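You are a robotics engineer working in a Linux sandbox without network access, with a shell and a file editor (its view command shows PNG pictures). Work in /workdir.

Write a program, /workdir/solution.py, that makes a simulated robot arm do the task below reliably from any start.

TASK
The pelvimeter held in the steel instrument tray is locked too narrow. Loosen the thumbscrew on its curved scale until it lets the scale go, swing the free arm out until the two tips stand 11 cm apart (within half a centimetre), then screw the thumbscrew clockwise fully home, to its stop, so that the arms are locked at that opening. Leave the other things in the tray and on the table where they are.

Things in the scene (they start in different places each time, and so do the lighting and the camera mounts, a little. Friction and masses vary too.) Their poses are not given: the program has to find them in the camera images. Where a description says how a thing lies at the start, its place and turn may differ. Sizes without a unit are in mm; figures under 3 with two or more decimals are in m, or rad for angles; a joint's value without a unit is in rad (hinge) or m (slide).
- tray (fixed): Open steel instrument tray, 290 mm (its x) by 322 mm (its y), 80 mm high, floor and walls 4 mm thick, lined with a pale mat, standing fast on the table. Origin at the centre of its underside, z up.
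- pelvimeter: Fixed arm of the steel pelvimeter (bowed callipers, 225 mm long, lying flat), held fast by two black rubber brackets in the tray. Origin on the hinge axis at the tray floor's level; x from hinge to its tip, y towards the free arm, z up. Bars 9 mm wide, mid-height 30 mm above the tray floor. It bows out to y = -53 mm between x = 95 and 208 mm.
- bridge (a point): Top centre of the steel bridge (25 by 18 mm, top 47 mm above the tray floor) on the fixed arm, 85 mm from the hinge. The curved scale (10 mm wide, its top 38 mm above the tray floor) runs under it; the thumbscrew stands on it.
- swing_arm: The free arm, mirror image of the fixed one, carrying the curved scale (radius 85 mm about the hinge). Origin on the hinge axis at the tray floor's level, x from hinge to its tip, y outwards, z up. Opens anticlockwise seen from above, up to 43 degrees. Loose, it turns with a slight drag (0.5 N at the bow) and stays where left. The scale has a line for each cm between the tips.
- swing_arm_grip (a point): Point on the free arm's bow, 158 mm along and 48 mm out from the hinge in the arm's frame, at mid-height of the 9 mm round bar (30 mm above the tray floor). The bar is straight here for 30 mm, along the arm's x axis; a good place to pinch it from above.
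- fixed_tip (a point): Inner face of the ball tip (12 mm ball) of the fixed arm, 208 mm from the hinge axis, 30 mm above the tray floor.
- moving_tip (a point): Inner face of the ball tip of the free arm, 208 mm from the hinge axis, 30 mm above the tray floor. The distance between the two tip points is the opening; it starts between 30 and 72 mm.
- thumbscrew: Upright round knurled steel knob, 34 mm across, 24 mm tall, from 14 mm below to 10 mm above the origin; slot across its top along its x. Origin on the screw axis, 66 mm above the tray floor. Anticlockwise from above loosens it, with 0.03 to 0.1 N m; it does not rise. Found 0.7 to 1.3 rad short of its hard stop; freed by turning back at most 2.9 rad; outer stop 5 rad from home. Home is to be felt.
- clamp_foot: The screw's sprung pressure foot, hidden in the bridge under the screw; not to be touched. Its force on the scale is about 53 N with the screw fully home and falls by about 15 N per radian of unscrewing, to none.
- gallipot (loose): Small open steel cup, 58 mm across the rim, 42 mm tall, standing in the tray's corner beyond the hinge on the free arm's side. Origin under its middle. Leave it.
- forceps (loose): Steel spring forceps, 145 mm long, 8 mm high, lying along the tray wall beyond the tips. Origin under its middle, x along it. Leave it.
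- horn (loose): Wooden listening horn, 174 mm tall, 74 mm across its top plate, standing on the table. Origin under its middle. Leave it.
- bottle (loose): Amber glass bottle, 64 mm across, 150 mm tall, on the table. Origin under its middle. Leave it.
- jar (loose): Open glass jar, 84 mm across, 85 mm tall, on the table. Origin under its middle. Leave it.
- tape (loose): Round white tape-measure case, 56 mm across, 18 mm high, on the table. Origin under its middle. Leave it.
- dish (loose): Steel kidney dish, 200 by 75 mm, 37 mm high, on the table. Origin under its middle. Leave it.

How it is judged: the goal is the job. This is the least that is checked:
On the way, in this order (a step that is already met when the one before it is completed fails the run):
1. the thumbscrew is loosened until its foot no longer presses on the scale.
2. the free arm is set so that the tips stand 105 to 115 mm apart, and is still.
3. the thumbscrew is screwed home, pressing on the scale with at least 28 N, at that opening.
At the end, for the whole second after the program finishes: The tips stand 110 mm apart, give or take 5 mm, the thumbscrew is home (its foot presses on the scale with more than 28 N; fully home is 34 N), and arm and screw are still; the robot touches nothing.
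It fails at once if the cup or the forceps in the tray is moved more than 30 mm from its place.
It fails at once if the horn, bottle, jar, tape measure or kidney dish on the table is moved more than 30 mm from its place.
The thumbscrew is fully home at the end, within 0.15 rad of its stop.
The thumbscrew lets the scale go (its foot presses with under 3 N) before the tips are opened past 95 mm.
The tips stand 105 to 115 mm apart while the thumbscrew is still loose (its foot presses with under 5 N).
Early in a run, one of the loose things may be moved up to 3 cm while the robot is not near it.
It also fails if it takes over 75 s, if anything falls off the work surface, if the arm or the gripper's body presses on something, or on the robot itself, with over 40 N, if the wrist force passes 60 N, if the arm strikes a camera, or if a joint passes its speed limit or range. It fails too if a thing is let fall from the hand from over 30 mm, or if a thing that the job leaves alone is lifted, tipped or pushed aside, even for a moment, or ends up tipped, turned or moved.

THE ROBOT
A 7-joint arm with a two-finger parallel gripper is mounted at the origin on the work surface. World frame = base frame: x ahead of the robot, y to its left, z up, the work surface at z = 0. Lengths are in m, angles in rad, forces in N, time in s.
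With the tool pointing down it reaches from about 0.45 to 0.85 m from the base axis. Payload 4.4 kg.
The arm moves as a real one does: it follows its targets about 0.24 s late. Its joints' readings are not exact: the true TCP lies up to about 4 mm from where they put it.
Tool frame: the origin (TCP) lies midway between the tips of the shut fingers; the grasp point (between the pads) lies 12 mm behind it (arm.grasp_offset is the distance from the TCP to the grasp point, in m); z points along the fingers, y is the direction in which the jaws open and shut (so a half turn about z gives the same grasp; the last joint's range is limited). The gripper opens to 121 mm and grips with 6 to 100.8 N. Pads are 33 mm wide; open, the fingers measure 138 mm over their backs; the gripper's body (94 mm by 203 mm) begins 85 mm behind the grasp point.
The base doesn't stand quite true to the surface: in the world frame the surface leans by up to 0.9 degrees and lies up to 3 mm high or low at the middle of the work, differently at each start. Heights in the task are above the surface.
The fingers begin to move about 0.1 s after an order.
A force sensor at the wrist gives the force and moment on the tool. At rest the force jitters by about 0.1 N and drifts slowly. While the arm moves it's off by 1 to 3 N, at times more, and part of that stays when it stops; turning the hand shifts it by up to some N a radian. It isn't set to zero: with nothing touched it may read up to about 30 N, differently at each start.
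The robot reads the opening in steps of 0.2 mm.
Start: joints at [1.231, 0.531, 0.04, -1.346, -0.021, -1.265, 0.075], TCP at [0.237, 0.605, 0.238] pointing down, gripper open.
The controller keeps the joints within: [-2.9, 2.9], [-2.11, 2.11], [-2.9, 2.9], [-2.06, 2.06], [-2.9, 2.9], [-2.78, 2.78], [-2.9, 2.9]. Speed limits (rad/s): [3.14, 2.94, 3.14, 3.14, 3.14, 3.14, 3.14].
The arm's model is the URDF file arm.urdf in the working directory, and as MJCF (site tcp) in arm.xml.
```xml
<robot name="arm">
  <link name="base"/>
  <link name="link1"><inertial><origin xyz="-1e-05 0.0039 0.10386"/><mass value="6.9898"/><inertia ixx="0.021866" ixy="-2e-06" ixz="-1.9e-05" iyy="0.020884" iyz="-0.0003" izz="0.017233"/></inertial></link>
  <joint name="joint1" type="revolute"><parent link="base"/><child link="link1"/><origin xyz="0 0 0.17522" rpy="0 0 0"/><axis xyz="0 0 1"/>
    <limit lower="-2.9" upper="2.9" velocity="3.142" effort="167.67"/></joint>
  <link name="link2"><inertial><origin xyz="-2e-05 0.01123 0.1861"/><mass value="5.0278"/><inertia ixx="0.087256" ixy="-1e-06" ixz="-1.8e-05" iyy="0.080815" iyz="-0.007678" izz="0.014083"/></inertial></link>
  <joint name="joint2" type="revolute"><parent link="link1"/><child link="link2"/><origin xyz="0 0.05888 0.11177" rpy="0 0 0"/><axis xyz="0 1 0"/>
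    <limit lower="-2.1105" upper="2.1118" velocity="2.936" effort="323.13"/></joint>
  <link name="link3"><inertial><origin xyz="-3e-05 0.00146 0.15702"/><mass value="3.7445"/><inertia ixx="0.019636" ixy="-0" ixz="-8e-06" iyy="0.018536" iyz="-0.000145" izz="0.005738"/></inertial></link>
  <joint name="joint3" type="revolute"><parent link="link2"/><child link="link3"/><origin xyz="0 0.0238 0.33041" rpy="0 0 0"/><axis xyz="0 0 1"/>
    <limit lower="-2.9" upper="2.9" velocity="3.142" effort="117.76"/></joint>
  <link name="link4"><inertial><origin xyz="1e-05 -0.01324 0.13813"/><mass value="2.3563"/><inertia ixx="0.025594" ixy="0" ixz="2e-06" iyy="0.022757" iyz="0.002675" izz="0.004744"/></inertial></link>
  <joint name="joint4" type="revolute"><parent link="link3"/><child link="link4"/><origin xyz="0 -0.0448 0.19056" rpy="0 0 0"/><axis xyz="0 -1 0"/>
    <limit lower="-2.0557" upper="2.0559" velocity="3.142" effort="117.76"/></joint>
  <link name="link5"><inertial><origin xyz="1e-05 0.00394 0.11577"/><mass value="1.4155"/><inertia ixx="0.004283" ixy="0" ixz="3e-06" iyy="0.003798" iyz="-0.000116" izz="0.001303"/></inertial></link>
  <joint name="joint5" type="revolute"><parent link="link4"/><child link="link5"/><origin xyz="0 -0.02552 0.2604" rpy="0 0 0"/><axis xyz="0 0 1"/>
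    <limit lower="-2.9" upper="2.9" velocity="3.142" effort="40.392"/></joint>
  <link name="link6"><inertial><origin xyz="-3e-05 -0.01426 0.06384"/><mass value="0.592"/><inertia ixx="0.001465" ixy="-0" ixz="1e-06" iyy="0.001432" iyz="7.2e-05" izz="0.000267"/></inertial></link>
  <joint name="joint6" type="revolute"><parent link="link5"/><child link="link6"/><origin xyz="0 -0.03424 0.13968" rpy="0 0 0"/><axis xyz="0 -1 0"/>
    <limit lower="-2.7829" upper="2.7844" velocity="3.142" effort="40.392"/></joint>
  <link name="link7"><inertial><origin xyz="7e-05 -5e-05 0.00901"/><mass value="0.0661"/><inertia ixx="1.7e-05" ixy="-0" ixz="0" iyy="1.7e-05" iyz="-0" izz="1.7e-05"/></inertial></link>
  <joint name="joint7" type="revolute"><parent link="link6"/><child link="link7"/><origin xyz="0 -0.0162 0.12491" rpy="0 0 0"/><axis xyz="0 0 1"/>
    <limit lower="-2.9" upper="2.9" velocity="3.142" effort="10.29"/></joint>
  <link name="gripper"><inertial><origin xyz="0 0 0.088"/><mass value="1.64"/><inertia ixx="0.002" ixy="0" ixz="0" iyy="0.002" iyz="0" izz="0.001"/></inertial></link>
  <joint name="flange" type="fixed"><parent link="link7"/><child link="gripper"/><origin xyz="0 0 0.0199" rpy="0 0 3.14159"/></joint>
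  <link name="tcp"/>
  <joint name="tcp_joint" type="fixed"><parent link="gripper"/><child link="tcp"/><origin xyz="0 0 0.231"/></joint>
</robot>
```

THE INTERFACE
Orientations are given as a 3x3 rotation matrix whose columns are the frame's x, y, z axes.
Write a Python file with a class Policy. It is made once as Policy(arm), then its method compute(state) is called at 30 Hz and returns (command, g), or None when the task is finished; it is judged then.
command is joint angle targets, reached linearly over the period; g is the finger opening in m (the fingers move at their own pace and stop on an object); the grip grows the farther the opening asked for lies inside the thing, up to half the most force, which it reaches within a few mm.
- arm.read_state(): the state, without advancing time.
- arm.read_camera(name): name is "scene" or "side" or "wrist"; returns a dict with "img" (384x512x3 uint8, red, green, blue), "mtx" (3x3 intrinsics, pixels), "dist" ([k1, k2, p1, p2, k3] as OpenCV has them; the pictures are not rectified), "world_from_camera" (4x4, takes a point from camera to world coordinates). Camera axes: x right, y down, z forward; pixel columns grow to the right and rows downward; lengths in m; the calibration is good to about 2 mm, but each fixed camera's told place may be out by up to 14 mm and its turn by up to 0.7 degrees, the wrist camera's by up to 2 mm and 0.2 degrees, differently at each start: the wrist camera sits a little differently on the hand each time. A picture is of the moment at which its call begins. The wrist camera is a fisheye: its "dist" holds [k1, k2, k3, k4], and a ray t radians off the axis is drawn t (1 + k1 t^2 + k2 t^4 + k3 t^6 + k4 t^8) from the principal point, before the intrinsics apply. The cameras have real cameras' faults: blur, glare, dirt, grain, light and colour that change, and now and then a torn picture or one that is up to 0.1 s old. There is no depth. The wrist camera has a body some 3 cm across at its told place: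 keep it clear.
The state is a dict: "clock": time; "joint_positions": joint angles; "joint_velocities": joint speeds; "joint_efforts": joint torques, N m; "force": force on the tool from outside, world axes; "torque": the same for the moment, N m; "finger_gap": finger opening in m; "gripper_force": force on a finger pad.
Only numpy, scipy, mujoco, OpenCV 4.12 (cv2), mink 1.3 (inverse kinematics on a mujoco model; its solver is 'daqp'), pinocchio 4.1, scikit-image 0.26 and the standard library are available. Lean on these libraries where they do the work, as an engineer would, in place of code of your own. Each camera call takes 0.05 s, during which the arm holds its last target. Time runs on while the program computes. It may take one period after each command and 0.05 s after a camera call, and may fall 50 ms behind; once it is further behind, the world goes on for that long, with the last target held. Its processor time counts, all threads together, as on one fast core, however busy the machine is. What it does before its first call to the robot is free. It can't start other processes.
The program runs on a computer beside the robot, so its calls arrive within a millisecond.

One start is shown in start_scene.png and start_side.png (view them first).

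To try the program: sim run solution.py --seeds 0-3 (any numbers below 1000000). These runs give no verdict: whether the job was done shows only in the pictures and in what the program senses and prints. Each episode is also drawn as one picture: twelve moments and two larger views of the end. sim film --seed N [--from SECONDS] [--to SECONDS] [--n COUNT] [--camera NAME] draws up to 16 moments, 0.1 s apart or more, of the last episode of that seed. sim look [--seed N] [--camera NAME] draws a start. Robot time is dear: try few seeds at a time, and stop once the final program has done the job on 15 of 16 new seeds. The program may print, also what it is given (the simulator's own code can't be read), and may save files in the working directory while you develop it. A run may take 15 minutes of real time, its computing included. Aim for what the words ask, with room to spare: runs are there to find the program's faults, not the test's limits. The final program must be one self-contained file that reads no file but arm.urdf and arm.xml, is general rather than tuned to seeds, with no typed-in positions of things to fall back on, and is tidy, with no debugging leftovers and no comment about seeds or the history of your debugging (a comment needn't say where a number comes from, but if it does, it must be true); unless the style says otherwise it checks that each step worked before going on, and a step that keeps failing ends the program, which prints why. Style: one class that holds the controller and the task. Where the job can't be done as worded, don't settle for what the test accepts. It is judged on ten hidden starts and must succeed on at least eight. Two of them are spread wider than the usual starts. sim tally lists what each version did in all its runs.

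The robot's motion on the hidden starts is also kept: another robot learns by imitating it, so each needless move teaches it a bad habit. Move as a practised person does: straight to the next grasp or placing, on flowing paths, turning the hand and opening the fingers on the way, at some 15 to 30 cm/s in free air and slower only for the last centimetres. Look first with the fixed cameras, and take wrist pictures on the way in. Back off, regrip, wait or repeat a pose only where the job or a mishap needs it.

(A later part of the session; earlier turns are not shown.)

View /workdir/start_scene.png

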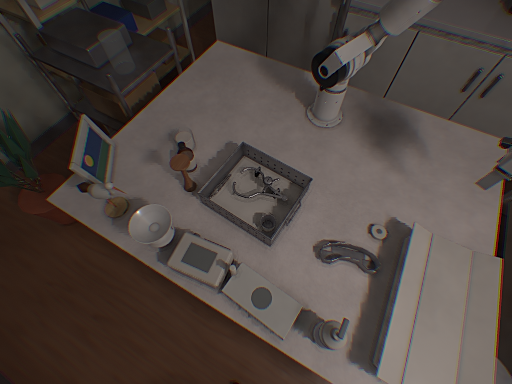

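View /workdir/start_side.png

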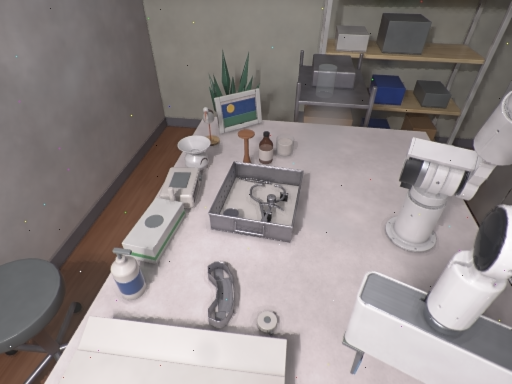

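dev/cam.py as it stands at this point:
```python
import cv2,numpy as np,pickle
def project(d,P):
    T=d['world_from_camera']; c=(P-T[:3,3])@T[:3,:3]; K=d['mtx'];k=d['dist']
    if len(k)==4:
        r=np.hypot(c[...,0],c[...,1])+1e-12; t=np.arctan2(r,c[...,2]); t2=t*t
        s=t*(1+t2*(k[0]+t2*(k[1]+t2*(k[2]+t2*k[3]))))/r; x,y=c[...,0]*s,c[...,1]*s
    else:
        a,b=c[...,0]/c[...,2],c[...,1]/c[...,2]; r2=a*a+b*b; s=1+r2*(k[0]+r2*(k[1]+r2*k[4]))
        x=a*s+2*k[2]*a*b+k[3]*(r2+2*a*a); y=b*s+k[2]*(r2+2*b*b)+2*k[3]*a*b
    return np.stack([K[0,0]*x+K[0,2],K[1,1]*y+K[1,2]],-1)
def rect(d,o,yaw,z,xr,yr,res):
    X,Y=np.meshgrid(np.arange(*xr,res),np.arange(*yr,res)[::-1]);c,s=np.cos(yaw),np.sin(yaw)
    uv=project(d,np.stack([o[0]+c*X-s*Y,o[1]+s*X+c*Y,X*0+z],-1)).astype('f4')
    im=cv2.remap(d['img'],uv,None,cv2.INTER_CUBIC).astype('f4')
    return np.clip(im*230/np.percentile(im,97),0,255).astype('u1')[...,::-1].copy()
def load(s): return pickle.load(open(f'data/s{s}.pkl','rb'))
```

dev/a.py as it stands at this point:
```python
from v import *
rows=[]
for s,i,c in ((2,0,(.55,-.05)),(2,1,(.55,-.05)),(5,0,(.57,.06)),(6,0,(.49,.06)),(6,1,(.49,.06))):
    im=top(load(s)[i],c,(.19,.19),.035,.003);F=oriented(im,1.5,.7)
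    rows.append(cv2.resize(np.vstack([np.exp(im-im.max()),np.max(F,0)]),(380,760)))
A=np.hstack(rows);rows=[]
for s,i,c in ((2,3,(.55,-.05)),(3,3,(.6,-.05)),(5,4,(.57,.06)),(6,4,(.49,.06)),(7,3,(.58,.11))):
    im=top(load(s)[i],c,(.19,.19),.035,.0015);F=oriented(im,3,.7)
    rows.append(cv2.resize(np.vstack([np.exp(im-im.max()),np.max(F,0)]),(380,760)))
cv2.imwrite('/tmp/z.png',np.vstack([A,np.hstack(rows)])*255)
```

```bash
cd /workdir; cat > solution.py <<'E'
"""Reset a locked pelvimeter to 11 cm: loosen its thumbscrew, swing the free arm, screw it home.

The fixed cameras find the tray and the instrument in it. Wrist pictures taken on the way are
matched against the instrument's outline and fused in a Kalman filter, which also learns how the
camera sits on the hand. The hand moves in overlapping smooth strokes, yields sideways while it
turns the screw, and feels the screw's stop in the wrist torque.
"""
import cv2
import mink
import mujoco
import numpy as np
from scipy.ndimage import gaussian_filter1d
from scipy.optimize import brentq

# The instrument, in the frame of one arm: origin on the hinge at the bars' mid-height, y outwards.
SPINE = 1e-3 * np.array([(0, 0), (92.6, 10.6), (104.5, 17), (129.5, 43.2), (143.4, 48), (173.3, 48),
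                         (188, 43.8), (199.5, 33.4), (206.7, 19.4), (208, 6)])
MIRROR = np.array([1, -1])
BAR_RADIUS, BOSS_RADIUS, KNOB_RADIUS = 0.0045, 0.0112, 0.017
TIP_RADIUS = 0.208
BAR_HEIGHT = 0.034                           # above the table
KNOB_TOP = 0.046                             # above the bars
KNOB_HOLD = np.array([0.0844, -0.0097, 0.026])   # fingertips on the knob, fixed arm's frame
BAR_HOLD = np.array([0.158, 0.048, -0.010])      # fingertips on the bow, free arm's frame
TRAY_RIM = np.array([0.161, 0.145])          # half sizes
TRAY_HEIGHT = 0.080

# The job.
OPENING, OPENING_SLACK, OPENING_LIMIT = 0.110, 0.003, 0.005
FREE_TURN = 3.1                              # frees the scale from any starting position
HOME_NEAREST, HOME_FARTHEST = 0.7, 1.3       # the stop, clockwise of where the screw is found
STOP_TORQUE = 0.25
SWING_FORCE_LIMIT, FORCE_LIMIT = 7.0, 30.0
TRIES = 3

# The hand.
PERIOD, LAG = 1 / 30, 0.24
WRIST_RANGE = 2.78
KNOB_OPEN, KNOB_SHUT, BAR_OPEN, BAR_SHUT = 0.058, 0.0325, 0.036, 0.008
TRAVEL_SPEED, TURN_SPEED, FEEL_SPEED = 0.30, 1.9, 0.45
YIELD_GAIN, YIELD_DEADBAND = 0.00012, 2.0    # m/s per N; N

# The filter's state, and after it what is unknown anew in each picture: its age and a small shift.
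HINGE, YAW, TILT, ANGLE = slice(0, 3), 3, slice(4, 6), 6
MOUNT_SHIFT, MOUNT_TURN, AGE, JITTER = slice(7, 10), slice(10, 13), 13, slice(14, 17)
STATE_SIGMA = np.array([0.015, 0.015, 0.004, 0.05, 0.008, 0.008, 0.08] + [0.0012] * 3 + [0.002] * 3)
PICTURE_SIGMA = np.array([0.03, 0.0004, 0.0004, 0.0004])
EDGE_SIGMA = 0.0005
DIRECTIONS = 16


def turn2(angle):
    c, s = np.cos(angle), np.sin(angle)
    return np.array([[c, -s], [s, c]])


def turn3(x, y, z):
    return cv2.Rodrigues(np.array([x, y, z], float))[0]


def ease(u):
    """Minimum-jerk progress from 0 to 1."""
    u = min(max(u, 0.0), 1.0)
    return u ** 3 * (10 - 15 * u + 6 * u * u)


def cruise(u, ramp):
    """Progress at a steady speed, reached and left smoothly in the share `ramp` of the time."""
    u = min(max(u, 0.0), 1.0)
    if u > 0.5:
        return 1 - cruise(1 - u, ramp)
    r = min(u, ramp)
    return ((r - np.sin(np.pi * r / ramp) * ramp / np.pi) / 2 + u - r) / (1 - ramp)


def along(polyline, step):
    """Evenly spread points on a polyline, and its direction at each."""
    points, tangents = [], []
    for a, b in zip(polyline[:-1], polyline[1:]):
        length = np.linalg.norm(b - a)
        count = max(1, round(length / step))
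        points += [a + (b - a) * (i + 0.5) / count for i in range(count)]
        tangents += [(b - a) / length] * count
    return np.array(points), np.array(tangents)


def project(shot, points):
    """Pixels of points given in the camera's frame."""
    lens = cv2.fisheye if len(shot["dist"]) == 4 else cv2
    pixels, _ = lens.projectPoints(np.ascontiguousarray(points, float).reshape(-1, 1, 3), np.zeros(3),
                                   np.zeros(3), np.asarray(shot["mtx"]), np.asarray(shot["dist"]))
    return pixels.reshape(*points.shape[:-1], 2)


def top_view(shot, centre, heading, half, height, cell):
    """The picture laid flat on a level plane, on a square grid turned by `heading` about `centre`."""
    nodes = int(np.ceil(half / cell / 8)) + 1
    ticks = np.arange(-nodes, nodes + 1) * 8 * cell
    plane = np.stack(np.meshgrid(ticks, ticks), -1) @ turn2(heading).T + centre
    pose = shot["world_from_camera"]
    points = np.dstack([plane, np.full(plane.shape[:2], height)])
    pixels = project(shot, (points - pose[:3, 3]) @ pose[:3, :3]).astype("f4")
    pixels = cv2.warpAffine(pixels, np.array([[8.0, 0, 0], [0, 8, 0]]), (16 * nodes + 1,) * 2)
    return cv2.remap(shot["grey"], pixels, None, cv2.INTER_LINEAR, borderMode=cv2.BORDER_REPLICATE)


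def line_maps(view, half_width=None):
    """For each direction, the evidence (0 to 1) for an edge, or for a dark bar of that half width."""
    view = cv2.GaussianBlur(view, (0, 0), 0.7)
    gx, gy = cv2.Sobel(view, -1, 1, 0, scale=1 / 8), cv2.Sobel(view, -1, 0, 1, scale=1 / 8)
    maps = []
    for angle in np.arange(DIRECTIONS) * np.pi / DIRECTIONS:
        nx, ny = -float(np.sin(angle)), float(np.cos(angle))
        across = gx * nx + gy * ny
        if half_width is None:
            strength = np.abs(across) - np.abs(gx * ny - gy * nx)
        else:
            rise, fall = (cv2.warpAffine(across, np.array([[1, 0, -s * nx], [0, 1, -s * ny]]), view.shape)
                          for s in (half_width, -half_width))
            strength = np.minimum(rise, -fall)
        strength = np.maximum(strength, 0)
        maps.append(strength / (strength + 0.04))
    return np.array(maps)


def sweep(maps, points, tangents, yaws, cell, reach):
    """Mean evidence along an outline, for each yaw and each shift within `reach` cells."""
    size, corner = 2 * reach + 1, maps.shape[1] // 2 - reach
    directions = np.arctan2(tangents[:, 1], tangents[:, 0])
    scores = np.zeros((len(yaws), size, size), "f4")
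    for score, yaw in zip(scores, yaws):
        cells = np.round(points @ turn2(yaw).T / cell).astype(int) + corner
        bins = np.round((directions + yaw) * DIRECTIONS / np.pi).astype(int) % DIRECTIONS
        for (i, j), k in zip(cells.tolist(), bins.tolist()):
            score += maps[k, j:j + size, i:i + size]
    return scores / len(points)


def peak(scores, cell):
    """The best of a sweep: its score, yaw index and shift."""
    k, j, i = np.unravel_index(scores.argmax(), scores.shape)
    return float(scores[k, j, i]), k, (np.array([i, j]) - scores.shape[1] // 2) * cell


def match_arms(maps, yaws, angles, cell, reach):
    """Best place for the two hinged arms: score, hinge, yaw and opening angle."""
    points, tangents = along(SPINE, 0.008)
    step = yaws[1] - yaws[0]
    first, last = int(np.floor(angles[0] / step)), int(np.ceil(angles[1] / step))
    count = last - first + 1
    fixed = sweep(maps, points * MIRROR, tangents * MIRROR, yaws, cell, reach)
    free = sweep(maps, points, tangents, yaws[0] + step * np.arange(first, len(yaws) + last), cell, reach)
    best_free = np.max([free[n:n + len(yaws)] for n in range(count)], axis=0)
    score, k, shift = peak((fixed + best_free) / 2, cell)
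    i, j = np.round(shift / cell).astype(int) + reach
    return score, shift, yaws[k], (first + free[k:k + count, j, i].argmax()) * step


def angle_for(opening):
    return 2 * np.arcsin(opening / (2 * TIP_RADIUS))


class Policy:
    def __init__(self, arm):
        cv2.setNumThreads(1)
        self.arm = arm
        self.model = mujoco.MjModel.from_xml_path("arm.xml")
        self.data = mujoco.MjData(self.model)
        self.ik = mink.Configuration(self.model)
        self.hand_task = mink.FrameTask("tcp", "site", position_cost=1.0, orientation_cost=1.0)
        self.posture_task = mink.PostureTask(self.model, cost=0.01 * np.array([0.1, 0.1, 1, 0.1, 1, 0.1, 0.1]))
        self.limits = [mink.ConfigurationLimit(self.model, min_distance_from_limits=0.03)]
        self.build_outline()
        self.state = None
        self.base = None          # hand target (x, y, z, yaw) without the strokes under way
        self.strokes = []         # (start, duration, offset as a function of the share of time gone)
        self.fingers = None
        self.belief = self.spread = None
        self.locked_on = False
        self.undone = 0.0         # how far the screw stands anticlockwise of where it was found
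        self.job = self.run()

    def compute(self, state):
        self.state = state
        try:
            next(self.job)
        except StopIteration:
            return None
        return self.joint_targets(), self.fingers

    # ---------------------------------------------------------------- the task

    def run(self):
        self.ik.update(self.state["joint_positions"])
        self.base = self.hand()
        self.fingers = self.state["finger_gap"]
        try:
            self.survey()
            yield from self.approach()
            yield from self.loosen(FREE_TURN)
            yield from self.set_opening()
            yield from self.tighten()
            yield from self.withdraw()
        except RuntimeError as fault:
            print(f"Stopped: {fault}")
            self.halt()
            yield from self.release(self.state["finger_gap"] + 0.02)
            self.stroke([0, 0, 0.08, 0], 1.0)
            yield from self.settle()

    def approach(self):
        """Fly to the knob, arriving with a yaw that leaves the hand square to the bow after loosening."""
        goal = self.knob_pose(0.0)
        low, high = self.yaw_range(goal)
        goal[3] = np.clip(self.bar_pose(high)[3] - FREE_TURN, low, high - FREE_TURN)
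        step = goal - self.target()
        ramp = 0.9
        duration = ramp + max(np.linalg.norm(step[:2]) / TRAVEL_SPEED, abs(step[3]) / TURN_SPEED, ramp)
        self.stroke(step * [1, 1, 0, 1], duration, ramp=ramp)
        self.stroke(step * [0, 0, 1, 0], 2.3, delay=duration - 1.55)
        self.fingers = KNOB_OPEN
        arrival, pictures = self.now + duration, 0
        yield from self.until(arrival - 0.9)
        while self.now < arrival + 0.5:
            if self.look():
                pictures += 1
                self.steer(self.knob_pose(goal[3]), np.clip(arrival - self.now, 0.4, 1.0))
            if self.now > arrival - 0.1 and not pictures:
                yield from self.look_again()
                yield from self.hop(self.knob_pose(goal[3]), KNOB_TOP)
                return
            yield from self.until(self.now + 0.2)

    def look_again(self):
        """Stop above the tray and take pictures at rest until one shows the instrument."""
        self.halt()
        self.stroke([0, 0, 0.03, 0], 0.6)
        for _ in range(TRIES):
            yield from self.settle()
            if self.look():
                return
            self.stroke([0, 0, 0.02, 0], 0.5)
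        raise RuntimeError("the wrist camera does not find the pelvimeter")

    def loosen(self, angle):
        """Turn the screw back; the pads cannot have slipped if the torque stays low."""
        yield from self.take_knob()
        rest = yield from self.grip(KNOB_SHUT, 2 * KNOB_RADIUS, "thumbscrew")
        start = self.hand()[3]
        self.stroke([0, 0, 0, angle], 0.5 + max(angle / TURN_SPEED, 0.5), ramp=0.5)
        blocked = yield from self.turn_screw(rest, +1)
        self.undone += self.hand()[3] - start
        if blocked and self.undone < FREE_TURN - 0.2:
            raise RuntimeError("the thumbscrew will not turn back")
        yield from self.release(KNOB_OPEN)
        self.look()

    def set_opening(self):
        """Swing the free arm, check the opening on the way back to the knob, and repeat if it is off."""
        for _ in range(TRIES):
            yield from self.hop(self.bar_pose(self.target()[3]), BAR_RADIUS, BAR_OPEN)
            swung = yield from self.swing()
            low, high = self.yaw_range(self.knob_pose(0.0))
            if not swung:
                yield from self.hop(self.knob_pose(min(self.target()[3], high - 0.5)), KNOB_TOP, KNOB_OPEN)
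                yield from self.loosen(0.5)
                continue
            yaw = np.clip(self.target()[3], min(low + self.undone + HOME_FARTHEST + 0.25, high), high)
            seen = yield from self.hop(self.knob_pose(yaw), KNOB_TOP, KNOB_OPEN)
            if not seen:
                yield from self.look_again()
                yield from self.hop(self.knob_pose(yaw), KNOB_TOP)
            if abs(self.opening() - OPENING) < OPENING_SLACK:
                return
        raise RuntimeError(f"the free arm cannot be set (tips {1000 * self.opening():.0f} mm apart)")

    def swing(self):
        """Pinch the bow and carry it round the hinge; false if the scale is still held."""
        yield from self.settle(early=0.1)
        rest = yield from self.grip(BAR_SHUT, 2 * BAR_RADIUS, "free arm")
        hinge, start = self.belief[:2].copy(), self.belief[ANGLE]
        spoke, first_yaw = self.target()[:2] - hinge, self.hand()[3]
        angle = angle_for(OPENING) - start

        def arc(u):
            return np.array([*(turn2(angle * ease(u)) @ spoke - spoke), 0, angle * ease(u)])

        self.strokes.append((self.now, 0.5 + 1.6 * abs(angle), arc))
        free = True
        while free and not self.arrived():
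            yield
            onward = turn2(np.sign(angle) * np.pi / 2 + self.hand()[3] - first_yaw) @ spoke
            free = -self.load(rest)[:2] @ onward / np.linalg.norm(onward) < SWING_FORCE_LIMIT
        if not free:
            self.halt()
        self.forget_angle(start + self.hand()[3] - first_yaw)
        yield from self.release(BAR_OPEN)
        return free

    def tighten(self):
        """Turn briskly to just short of where the stop can lie, then slowly until it is felt."""
        for _ in range(TRIES):
            yield from self.take_knob()
            rest = yield from self.grip(KNOB_SHUT, 2 * KNOB_RADIUS, "thumbscrew")
            start = self.hand()[3]
            low, high = self.yaw_range(self.target())
            whole = min(self.undone + HOME_FARTHEST + 0.5, start - low)
            brisk = np.clip(self.undone + HOME_NEAREST - 0.1, 0, whole)
            lead = 0.5 + max(brisk / TURN_SPEED, 0.5)
            creep = min(FEEL_SPEED * (lead - 0.15), brisk)
            self.stroke([0, 0, 0, creep - brisk], lead, ramp=0.5)
            self.stroke([0, 0, 0, brisk - creep - whole], 0.3 + (whole - brisk + creep) / FEEL_SPEED, ramp=0.3)
            blocked = yield from self.turn_screw(rest, -1)
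            self.undone += self.hand()[3] - start
            yield from self.release(KNOB_OPEN)
            if blocked and self.undone < 0.25 - HOME_NEAREST:
                return
            angle = min(self.undone + HOME_FARTHEST + 0.8, high - self.target()[3])
            self.stroke([0, 0, 0, max(angle, 0.5)], 0.8 + abs(angle) / TURN_SPEED)
        raise RuntimeError("the thumbscrew's stop was not felt where it should be")

    def withdraw(self):
        """Lift clear, with a last look at the locked opening."""
        self.forget_angle(self.belief[ANGLE])
        self.stroke([0, 0, 0.09, 0], 0.9)
        yield from self.settle()
        seen = any(self.look() for _ in range(TRIES))
        if seen and abs(self.opening() - OPENING) > OPENING_LIMIT:
            print(f"Stopped: the tips are locked {1000 * self.opening():.1f} mm apart")
        else:
            print(f"Done: screw home, tips {1000 * self.opening():.1f} mm apart"
                  + ("" if seen else " when last seen, before locking"))

    def take_knob(self):
        """Finish the descent around the knob, centring on it with one more picture."""
        yield from self.settle(early=0.15)
        if self.look():
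            self.steer(self.knob_pose(self.goal()[3]), 0.25)

    def grip(self, command, width, name):
        """Shut the fingers and check the hold; returns the wrench read just before they touched."""
        self.fingers = command
        deadline, rest = self.now + 2.0, self.wrench()
        while self.now < deadline:
            yield
            gap = self.state["finger_gap"]
            if gap > width + 0.006:
                rest = self.wrench()
            elif self.state["gripper_force"] > 4.0 and abs(gap - width) < 0.0025:
                return rest
        raise RuntimeError(f"no hold on the {name}: the fingers stand {1000 * gap:.0f} mm apart")

    def release(self, command):
        clear = min(self.state["finger_gap"] + 0.008, command - 0.002)
        self.fingers = command
        deadline = self.now + 1.0
        while self.state["finger_gap"] < clear and self.now < deadline:
            yield

    def turn_screw(self, rest, sense):
        """Follow the planned turn, yielding to side loads; true if the screw stops it."""
        while not self.arrived():
            yield
            load = self.load(rest)
            side = np.linalg.norm(load[:2])
            if side > YIELD_DEADBAND:
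                self.base[:2] += YIELD_GAIN * PERIOD * load[:2] * (1 - YIELD_DEADBAND / side)
            if self.state["finger_gap"] < 2 * KNOB_RADIUS - 0.004 or self.state["gripper_force"] < 1.0:
                raise RuntimeError("the thumbscrew slipped from the fingers")
            if -sense * load[5] > STOP_TORQUE:
                self.halt()
                return True
        return False

    def wrench(self):
        return np.concatenate([self.state["force"], self.state["torque"]])

    def load(self, rest):
        load = self.wrench() - rest
        if np.linalg.norm(load[:3]) > FORCE_LIMIT:
            raise RuntimeError(f"unexpected force on the hand: {np.round(load[:3])} N")
        return load

    # ---------------------------------------------------------------- places on the instrument

    def opening(self):
        return 2 * TIP_RADIUS * np.sin(self.belief[ANGLE] / 2)

    def place(self, point, angle):
        """World position of a point of the arm that stands at `angle` from the fixed one."""
        b = self.belief
        return b[HINGE] + turn3(*b[TILT], 0) @ turn3(0, 0, b[YAW] + angle) @ point

    def knob_pose(self, yaw):
        return np.append(self.place(KNOB_HOLD, 0.0), yaw)

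    def bar_pose(self, near):
        """The pinch on the bow whose yaw is nearest `near` among those with room for the swing."""
        point = self.place(BAR_HOLD, self.belief[ANGLE])
        low, high = self.yaw_range(point)
        yaws = self.belief[YAW] + self.belief[ANGLE] + np.pi * np.arange(-4, 5)
        yaws = yaws[(yaws > low + 0.1) & (yaws + max(angle_for(OPENING) - self.belief[ANGLE], 0) < high)]
        return np.append(point, yaws[np.argmin(np.abs(yaws - near))])

    @staticmethod
    def yaw_range(point):
        """The hand's yaws over a point that the last joint allows; the arm's plane is set off sideways."""
        heading = np.arctan2(point[1], point[0]) + np.arcsin(0.038 / np.hypot(point[0], point[1]))
        return heading - WRIST_RANGE, heading + WRIST_RANGE

    # ---------------------------------------------------------------- motion

    @property
    def now(self):
        return self.state["clock"]

    def tool_frame(self, joints):
        self.data.qpos[:] = joints
        mujoco.mj_kinematics(self.model, self.data)
        frame = np.eye(4)
        frame[:3, :3], frame[:3, 3] = self.data.site("tcp").xmat.reshape(3, 3), self.data.site("tcp").xpos
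        return frame

    def hand(self):
        """The measured hand pose (x, y, z, yaw), the yaw unwrapped."""
        joints = self.state["joint_positions"]
        frame = self.tool_frame(joints)
        near = joints[0] - joints[6]
        yaw = near + (np.arctan2(frame[1, 0], frame[0, 0]) - near + np.pi) % (2 * np.pi) - np.pi
        return np.append(frame[:3, 3], yaw)

    def stroke(self, step, duration, delay=0.0, ramp=None):
        """Add a smooth displacement to whatever the hand is already doing."""
        step = np.array(step, float)
        self.strokes.append((self.now + delay, duration,
                             lambda u: step * (cruise(u, min(ramp / duration, 0.5)) if ramp else ease(u))))

    def target(self, time=None):
        time = self.now if time is None else time
        return self.base + sum(offset((time - start) / duration) for start, duration, offset in self.strokes)

    def goal(self):
        return self.target(np.inf)

    def steer(self, goal, duration):
        self.stroke(goal - self.goal(), duration)

    def halt(self):
        self.base, self.strokes = self.target(), []

    def arrived(self, early=0.0):
        end = max((start + duration for start, duration, _ in self.strokes), default=-np.inf)
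        return self.now > end + LAG - early

    def until(self, time):
        while self.now < time:
            yield

    def settle(self, early=0.0):
        rest = self.wrench()
        while not self.arrived(early):
            yield
            self.load(rest)
        self.halt_finished()

    def halt_finished(self):
        if all(self.now >= start + duration for start, duration, _ in self.strokes):
            self.halt()

    def hop(self, goal, top, fingers=None):
        """Arch over the knob and down around a thing reaching `top` above the bars.

        Pictures are taken on the way; returns whether any of them showed the instrument.
        """
        start, level = self.goal(), self.belief[2]
        step = goal - start
        summit = max(level + KNOB_TOP + 0.018, start[2])
        rise, fall = summit - start[2], summit - goal[2]
        up, down = 0.35 + 4 * rise, 0.5 + 4 * fall
        across = 0.35 + max(4 * np.linalg.norm(step[:2]), 1.2 * abs(step[3]) / TURN_SPEED)
        over = 0.6 * up + across
        lead = down * brentq(lambda u: fall * ease(u) - (summit - level - top - 0.008), 0, 1)
        self.stroke([0, 0, rise, 0], up)
        self.stroke(step * [1, 1, 0, 1], across, delay=0.6 * up)
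        self.stroke([0, 0, -fall, 0], down, delay=over - min(lead, across / 2))
        begun, rest, seen = self.now, self.wrench(), False
        for moment in (0.6 * up, up + LAG, over + LAG):
            while self.now < begun + moment:
                yield
                self.load(rest)
            if moment > up and fingers is not None:
                self.fingers = fingers
            seen |= self.look()
        return seen

    def joint_targets(self):
        x, y, z, yaw = self.target(self.arm.read_state()["clock"] + PERIOD)
        down = turn3(0, 0, yaw) @ np.diag([1.0, -1, -1])
        self.hand_task.set_target(mink.SE3.from_rotation_and_translation(mink.SO3.from_matrix(down), np.array([x, y, z])))
        posture = self.ik.q
        posture[[2, 4]] *= 0.97
        self.posture_task.set_target(posture)
        for _ in range(2):
            speed = mink.solve_ik(self.ik, [self.hand_task, self.posture_task], 1.0, "daqp", 1e-9, limits=self.limits)
            self.ik.integrate_inplace(speed, 1.0)
        return self.ik.q

    # ---------------------------------------------------------------- the fixed cameras

    def shoot(self, name):
        shot = dict(self.arm.read_camera(name))
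        shot["grey"] = np.log(cv2.cvtColor(shot["img"], cv2.COLOR_RGB2GRAY).astype("f4") + 6)
        return shot

    def survey(self):
        """Find the tray, then the instrument in it, and start the filter there."""
        for _ in range(TRIES):
            shots = [self.shoot("scene"), self.shoot("side")]
            tray_score, frames = self.find_tray(shots)
            score, hinge, yaw, angle = self.find_instrument(shots, frames)
            if tray_score > 0.45 and score > 0.2:
                self.belief = np.zeros(len(STATE_SIGMA))
                self.belief[HINGE], self.belief[YAW], self.belief[ANGLE] = (*hinge, BAR_HEIGHT), yaw, angle
                self.spread = np.diag(STATE_SIGMA ** 2)
                return
        raise RuntimeError("the fixed cameras do not find the tray with the pelvimeter")

    @staticmethod
    def find_tray(shots):
        """The rim's score, and its centre and heading as each camera sees them."""
        corners = np.array([(1, 1), (-1, 1), (-1, -1), (1, -1), (1, 1)]) * TRAY_RIM
        middle, cell, reach = np.array([0.6, 0.0]), 0.006, 56      # all that the arm can reach ahead
        yaws = np.radians(np.arange(0, 180, 3))
        total = 0
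        for shot in shots:
            maps = line_maps(top_view(shot, middle, 0.0, reach * cell + 0.23, TRAY_HEIGHT, cell))
            scores = sweep(maps, *along(corners, 0.03), yaws, cell, reach)
            total += np.array([cv2.dilate(s, np.ones((5, 5))) for s in scores]) + 0.3 * scores
        _, k, shift = peak(total, cell)
        centre, heading = middle + shift, yaws[k]
        cell, reach, near = 0.003, 13, np.radians(np.arange(-4, 4.5))
        yaws = np.concatenate([near, near + np.pi / 2])
        scores = np.array([sweep(line_maps(top_view(shot, centre, heading, 0.23, TRAY_HEIGHT, cell)),
                                 *along(corners, 0.012), yaws, cell, reach) for shot in shots])
        scores = scores.reshape(len(shots), 2, len(near), *scores.shape[2:])
        side = scores.max(axis=(2, 3, 4)).sum(0).argmax()
        peaks = [peak(s[side], cell) for s in scores]
        return (np.mean([score for score, _, _ in peaks]),
                [(centre + turn2(heading) @ shift, heading + side * np.pi / 2 + near[k]) for _, k, shift in peaks])

    @staticmethod
    def find_instrument(shots, frames):
        """Search the tray's floor along each of its four directions, in both pictures at once."""
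        cell, reach, found = 0.003, 20, []
        angles = angle_for(0.030), angle_for(0.072)
        for quarter in np.arange(4) * np.pi / 2:
            centred = np.array([-TIP_RADIUS / 2, -0.02])
            hinges = [centre + turn2(heading + quarter) @ centred for centre, heading in frames]
            maps = np.mean([line_maps(top_view(shot, hinge, heading + quarter, reach * cell + 0.215, BAR_HEIGHT, cell),
                                      BAR_RADIUS / cell)
                            for shot, hinge, (_, heading) in zip(shots, hinges, frames)], axis=0)
            score, shift, yaw, angle = match_arms(maps, np.radians(np.arange(-4, 5, 2)), angles, cell, reach)
            heading = np.mean([heading for _, heading in frames]) + quarter
            found.append((score, np.mean(hinges, axis=0) + turn2(heading) @ shift, heading + yaw, angle))
        return max(found, key=lambda match: match[0])

    # ---------------------------------------------------------------- the wrist camera

    def build_outline(self):
        """Places where the instrument shows two opposite edges: across the bars and the hinge boss."""
        points, tangents = along(SPINE, 0.005)
        x = points[:, 0]
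        bare = (x > 0.02) & (np.abs(x - 0.040) > 0.009) & (np.abs(x - 0.085) > 0.008)
        fixed = bare & (np.abs(x - 0.158) > 0.012)      # not under a bracket, the bridge or the scale
        boss = np.radians(np.arange(-45, 61, 15))
        flat = np.vstack([points[fixed] * MIRROR, points[bare], np.zeros((len(boss), 2))])
        directions = np.vstack([tangents[fixed] * MIRROR, tangents[bare], np.c_[np.cos(boss), np.sin(boss)]])
        part = np.repeat([0, 1, 2], [fixed.sum(), bare.sum(), len(boss)])
        self.points, self.tangents = np.pad(flat, ((0, 0), (0, 1))), np.pad(directions, ((0, 0), (0, 1)))
        self.on_free_arm, self.on_bow = part == 1, flat[:, 0] > SPINE[1, 0]
        self.half_widths = np.where(part == 2, BOSS_RADIUS, BAR_RADIUS)

    def in_camera(self, shot, u):
        """Rotation and shift from the fixed arm's frame to the camera's, for the unknowns `u`."""
        pose, (velocity, spin) = shot["world_from_camera"], shot["twist"]
        turn = turn3(*(-u[AGE] * spin)) @ pose[:3, :3] @ turn3(*u[MOUNT_TURN])
        origin = pose[:3, 3] + pose[:3, :3] @ u[MOUNT_SHIFT] - u[AGE] * velocity + u[JITTER]
        return turn.T @ turn3(*u[TILT], 0) @ turn3(0, 0, u[YAW]), turn.T @ (u[HINGE] - origin)

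    def opened(self, vectors, angle):
        return np.where(self.on_free_arm[:, None], vectors @ turn3(0, 0, angle).T, vectors)

    def outline(self, shot, u):
        turn, shift = self.in_camera(shot, u)
        return self.opened(self.points, u[ANGLE]) @ turn.T + shift

    def hand_mask(self, shot, state):
        """Pixels covered by the gripper's body and fingers."""
        mask = np.zeros(shot["grey"].shape, "u1")
        mask[228:] = 1
        view = np.linalg.inv(shot["world_from_camera"]) @ self.tool_frame(state["joint_positions"])
        for side in (-1, 1):
            corners = np.array([(x, side * (state["finger_gap"] / 2 + y), z) for x in (-0.02, 0.02)
                                for y, z in ((-0.003, 0.002), (0.012, 0.002), (-0.003, -0.08), (0.036, -0.08))])
            pixels = project(shot, corners @ view[:3, :3].T + view[:3, 3])
            cv2.fillConvexPoly(mask, cv2.convexHull(np.round(pixels).astype("i4")), 1)
        return mask

    def measure(self, shot, u, span):
        """Search `span` to either side of the outline for its edge pairs.

        Returns the middles found and the directions searched, in the camera's frame, which places
        are in view, and which of those showed edges.
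        """
        turn, shift = self.in_camera(shot, u)
        points = self.outline(shot, u)
        tangents = self.opened(self.tangents, u[ANGLE]) @ turn.T
        normals = np.cross(tangents, points)
        normals /= np.linalg.norm(normals, axis=1, keepdims=True)
        pixels, across, lengthwise = project(shot, np.array([points, points + 0.005 * normals, points + 0.0015 * tangents]))
        across, lengthwise = (across - pixels) / 0.005, lengthwise - pixels

        step = 0.0005
        half = round(span / step)
        offsets = np.arange(-half - 4, half + 5) * step
        slopes, in_view = [], np.ones(len(points), bool)
        for side in (-1, 1):
            edges = pixels + side * self.half_widths[:, None] * across
            line = edges[:, None] + offsets[:, None] * across[:, None]
            profile = sum(cv2.remap(shot["grey"], (line + k * lengthwise[:, None]).astype("f4"), None, cv2.INTER_CUBIC)
                          for k in (-1, 0, 1)) / 3
            slopes.append(gaussian_filter1d(profile, 1.2, axis=1, order=1)[:, 4:-4])
            in_view &= cv2.remap(shot["mask"], edges[None].astype("f4"), None, cv2.INTER_NEAREST, borderValue=1)[0] == 0
        rays = points / np.linalg.norm(points, axis=1, keepdims=True)
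        for height in (0.025, KNOB_TOP - 0.005):
            knob = turn @ np.append(KNOB_HOLD[:2], height) + shift
            in_view &= np.linalg.norm(np.cross(rays, knob), axis=1) > KNOB_RADIUS + 0.005

        # The round bows have dark flanks; the flat shanks and the boss may be darker or lighter than the mat.
        left, right = slopes
        score = np.sqrt(np.maximum(-left * right, 0)) * (~self.on_bow[:, None] | (right > 0))
        rows, best = np.arange(len(points)), score[:, 1:-1].argmax(axis=1) + 1
        before, at, after = (score[rows, best + k] for k in (-1, 0, 1))
        fraction = np.clip(0.5 * (before - after) / (before - 2 * at + after - 1e-9), -0.5, 0.5)
        middles = points + normals * ((best - half + fraction) * step)[:, None]
        return middles, normals, in_view, in_view & (at > 0.008)

    def fit(self, shot, u):
        """One robust iterated Kalman update from the guess `u`: quality (0 to 1), state and spread."""
        count = len(self.belief)
        mean = np.append(self.belief, np.zeros(len(PICTURE_SIGMA)))
        prior = np.diag(np.append(np.zeros(count), PICTURE_SIGMA ** -2))
        prior[:count, :count] = np.linalg.inv(self.spread)
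        points = self.outline(shot, u)
        motion = np.array([self.outline(shot, u + nudge) - points for nudge in 1e-5 * np.eye(len(u))]) / 1e-5
        for span, scale in ((0.007, 0.002), (0.004, 0.001), (0.003, 0.0006), (0.003, 0.0005)):
            middles, normals, in_view, found = self.measure(shot, u, span)
            jacobian = np.einsum("kij,ij->ik", motion, normals)
            for _ in range(4):
                error = ((middles - self.outline(shot, u)) * normals).sum(axis=1)
                weight = found / (1 + (error / scale) ** 2) / max(scale, EDGE_SIGMA) ** 2
                information = prior + jacobian.T @ (weight[:, None] * jacobian)
                u = u + np.linalg.solve(information, jacobian.T @ (weight * error) + prior @ (mean - u))
        agree = found & (np.abs(error) < 0.0008)
        quality = min(agree[arm].sum() / max(in_view[arm].sum(), 12) for arm in (self.on_free_arm, ~self.on_free_arm))
        if (u - mean) @ prior @ (u - mean) > 40:
            quality = 0.0
        return quality, u[:count], np.linalg.inv(information)[:count, :count]

    def search(self, shot, u):
        """A guess for the fit from an exhaustive search around `u`."""
        cell, reach = 0.002, 20
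        view = top_view(shot, u[:2], u[YAW], reach * cell + 0.215, u[2], cell)
        view = cv2.morphologyEx(view, cv2.MORPH_OPEN, np.ones((3, 3)))      # removes glints on the bars
        _, shift, yaw, angle = match_arms(line_maps(view, BAR_RADIUS / cell), np.radians(np.arange(-4, 4.5)),
                                          u[ANGLE] + np.array([-0.1, 0.1]), cell, reach)
        u = u.copy()
        u[:2] += turn2(u[YAW]) @ shift
        u[YAW] += yaw
        u[ANGLE] = angle
        return u

    def look(self):
        """Take a wrist picture and update the belief; false if the instrument was not recognised."""
        state = self.arm.read_state()
        shot = self.shoot("wrist")
        shot["mask"] = self.hand_mask(shot, state)
        joints, dt = state["joint_positions"], 0.01
        moved = self.tool_frame(joints + dt * state["joint_velocities"]) @ np.linalg.inv(self.tool_frame(joints))
        camera = shot["world_from_camera"][:, 3]
        shot["twist"] = (moved @ camera - camera)[:3] / dt, cv2.Rodrigues(moved[:3, :3])[0].ravel() / dt
        guess = np.append(self.belief, np.zeros(len(PICTURE_SIGMA)))
        quality, belief, spread = self.fit(shot, guess if self.locked_on else self.search(shot, guess))
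        self.locked_on = quality > 0.6
        if self.locked_on:
            self.belief, self.spread = belief, spread
        return self.locked_on

    def forget_angle(self, guess):
        """The free arm may have moved: let the next pictures decide where it stands."""
        self.belief[ANGLE] = guess
        self.spread[ANGLE, :] = self.spread[:, ANGLE] = 0
        self.spread[ANGLE, ANGLE] = STATE_SIGMA[ANGLE] ** 2
E
cat > dev/off.py <<'E'
import sys,pickle,time,glob,numpy as np,cv2
sys.path.insert(0,'.')
import solution as S
np.set_printoptions(precision=1,suppress=True,linewidth=220)
SC=np.array([1e3]*3+[57.3]*4+[1e3]*3+[57.3]*3)
class Arm:
    def read_state(s): return s.cur['st']
    def read_camera(s,n): return s.cur if n=='wrist' else [d for d in s.L if d['name']==n][0]
def overlay(p,shot,u):
    im=shot['img'][...,::-1].astype('f4');im=np.clip(im*230/np.percentile(im[60:230,150:360],98),0,255).astype('u1')
    im[shot['mask']>0]=im[shot['mask']>0]*[1,.8,.6]
    im=cv2.resize(im,None,fx=2,fy=2,interpolation=cv2.INTER_CUBIC)
    for q in S.project(shot,p.outline(shot,u)): cv2.circle(im,np.int32(np.round(q*2+.5)),1,(0,0,255),-1)
    return im[40:520,192:832]
if __name__=='__main__':
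  ims=[]
  for s in range(2,8):
    a=Arm();a.L=pickle.load(open(f'data/s{s}.pkl','rb'));p=S.Policy(a)
    t=time.time();sh=[p.shoot('scene'),p.shoot('side')];ts,fr=p.find_tray(sh);r=p.find_instrument(sh,fr);t=time.time()-t
    print(s,f'{ts:.2f} {r[0]:.2f} t={t:.2f}',[(c*1e3,round(h*57.3)) for c,h in fr]);p.survey();print('   ',p.belief[:7]*SC[:7])
    f=p.fit
    def fit(shot,u):
        r=f(shot,u);print(f'   q={r[0]:.2f}',r[1]*SC,end=' ');ims.append(overlay(p,shot,np.r_[r[1],0,0,0,0]));return r
    p.fit=fit
    for d in a.L[2:]:
        a.cur=d;t=time.time();p.look();print(f'{time.time()-t:.3f}')
  cv2.imwrite('/tmp/z.png',np.vstack([np.hstack(ims[i:i+3]) for i in (0,6,12)]))
E
OMP_NUM_THREADS=1 python dev/off.py
```

View /tmp/z.png

```text
2 0.55 0.34 t=0.22 [(array([537.5, -66.4]), 48), (array([554.7, -69.8]), 47)]
    [588.2  38.5  34.  227.5   0.    0.   16. ]
   q=0.49 [591.5  11.2  34.6 225.7   0.5   0.8  15.3  -0.    0.2   0.1   0.   -0.   -0. ] 0.084
   q=0.65 [587.8  15.2  36.6 227.6   0.3   0.3  15.   -0.    0.1   0.3   0.   -0.   -0. ] 0.084
   q=0.33 [588.1  17.2  36.  227.5   0.3   0.3  15.1  -0.6   1.5   0.5  -0.1  -0.1  -0. ] 0.036
3 0.72 0.31 t=0.21 [(array([609., -51.]), 90), (array([615., -51.]), 89)]
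    [568.9  50.4  34.  271.5   0.    0.    8. ]
   q=0.72 [578.8  50.7  33.7 267.8  -0.2   0.4   9.5   0.1   0.   -0.   -0.   -0.   -0. ] 0.060
   q=0.63 [578.5  51.3  34.8 267.9  -0.2   0.7   9.4   0.1  -0.    0.1  -0.   -0.   -0. ] 0.031
   q=0.17 [575.4  51.5  34.7 267.9  -0.2   0.7   9.4   2.2   0.7   0.2  -0.1   0.1  -0. ] 0.031
4 0.64 0.36 t=0.23 [(array([567.1,  90.9]), 71), (array([585.2,  88.2]), 72)]
    [563.6 200.3  34.  255.5   0.    0.   16. ]
   q=0.29 [582.1 198.9  36.4 249.4  -0.1   0.1  17.6   0.1  -0.    0.2  -0.    0.   -0. ] 0.060
   q=0.77 [573.6 198.9  41.4 253.3  -0.2   0.   16.5   0.1  -0.1   0.7   0.    0.   -0. ] 0.058
   q=0.40 [572.  201.5  40.1 253.7  -0.1   0.2  16.8  -0.5   1.5   0.9  -0.1  -0.   -0. ] 0.031
5 0.58 0.27 t=0.33 [(array([583.8,  64.8]), 160), (array([557.1,  62.2]), 158)]
    [580.  177.6  34.  251.    0.    0.    8. ]
   q=0.58 [570.1 163.3  39.2 252.8  -0.3  -0.    6.4  -0.1  -0.    0.5  -0.   -0.    0. ] 0.055
   q=0.94 [569.8 163.4  37.4 250.5  -0.1  -0.1   8.7  -0.1  -0.    0.3  -0.    0.    0. ] 0.056
   q=0.80 [570.8 166.5  37.1 250.2   0.1  -0.2   8.8  -1.1   2.2   0.8  -0.1  -0.1  -0. ] 0.030
6 0.64 0.32 t=0.33 [(array([492.,  54.]), 89), (array([486.,  54.]), 89)]
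    [455.9 164.6  34.  271.    0.    0.   18. ]
   q=0.38 [449.9 149.1  36.2 270.   -0.1  -0.1  20.7  -0.1   0.    0.2  -0.   -0.    0. ] 0.058
   q=0.52 [443.7 154.7  33.5 272.8  -0.4  -0.1  19.1  -0.1   0.   -0.   -0.   -0.    0. ] 0.056
   q=0.46 [448.8 157.1  35.9 272.7  -0.3   0.1  18.5   0.1  -0.1   0.2   0.    0.    0. ] 0.057
7 0.69 0.32 t=0.29 [(array([574. , 120.8]), 67), (array([598.7, 109.8]), 67)]
    [586.5 228.2  34.  249.    0.    0.   12. ]
   q=0.42 [594.6 219.2  36.9 250.2  -0.2   0.1   9.4   0.    0.    0.3  -0.   -0.   -0. ] 0.073
   q=0.25 [593.7 219.6  38.3 244.1  -0.1   0.1  15.7   0.   -0.    0.4   0.    0.   -0. ] 0.070
   q=0.97 [595.2 221.6  40.8 247.8   0.1  -0.1  11.4  -0.   -0.2   0.6  -0.   -0.   -0. ] 0.072
```

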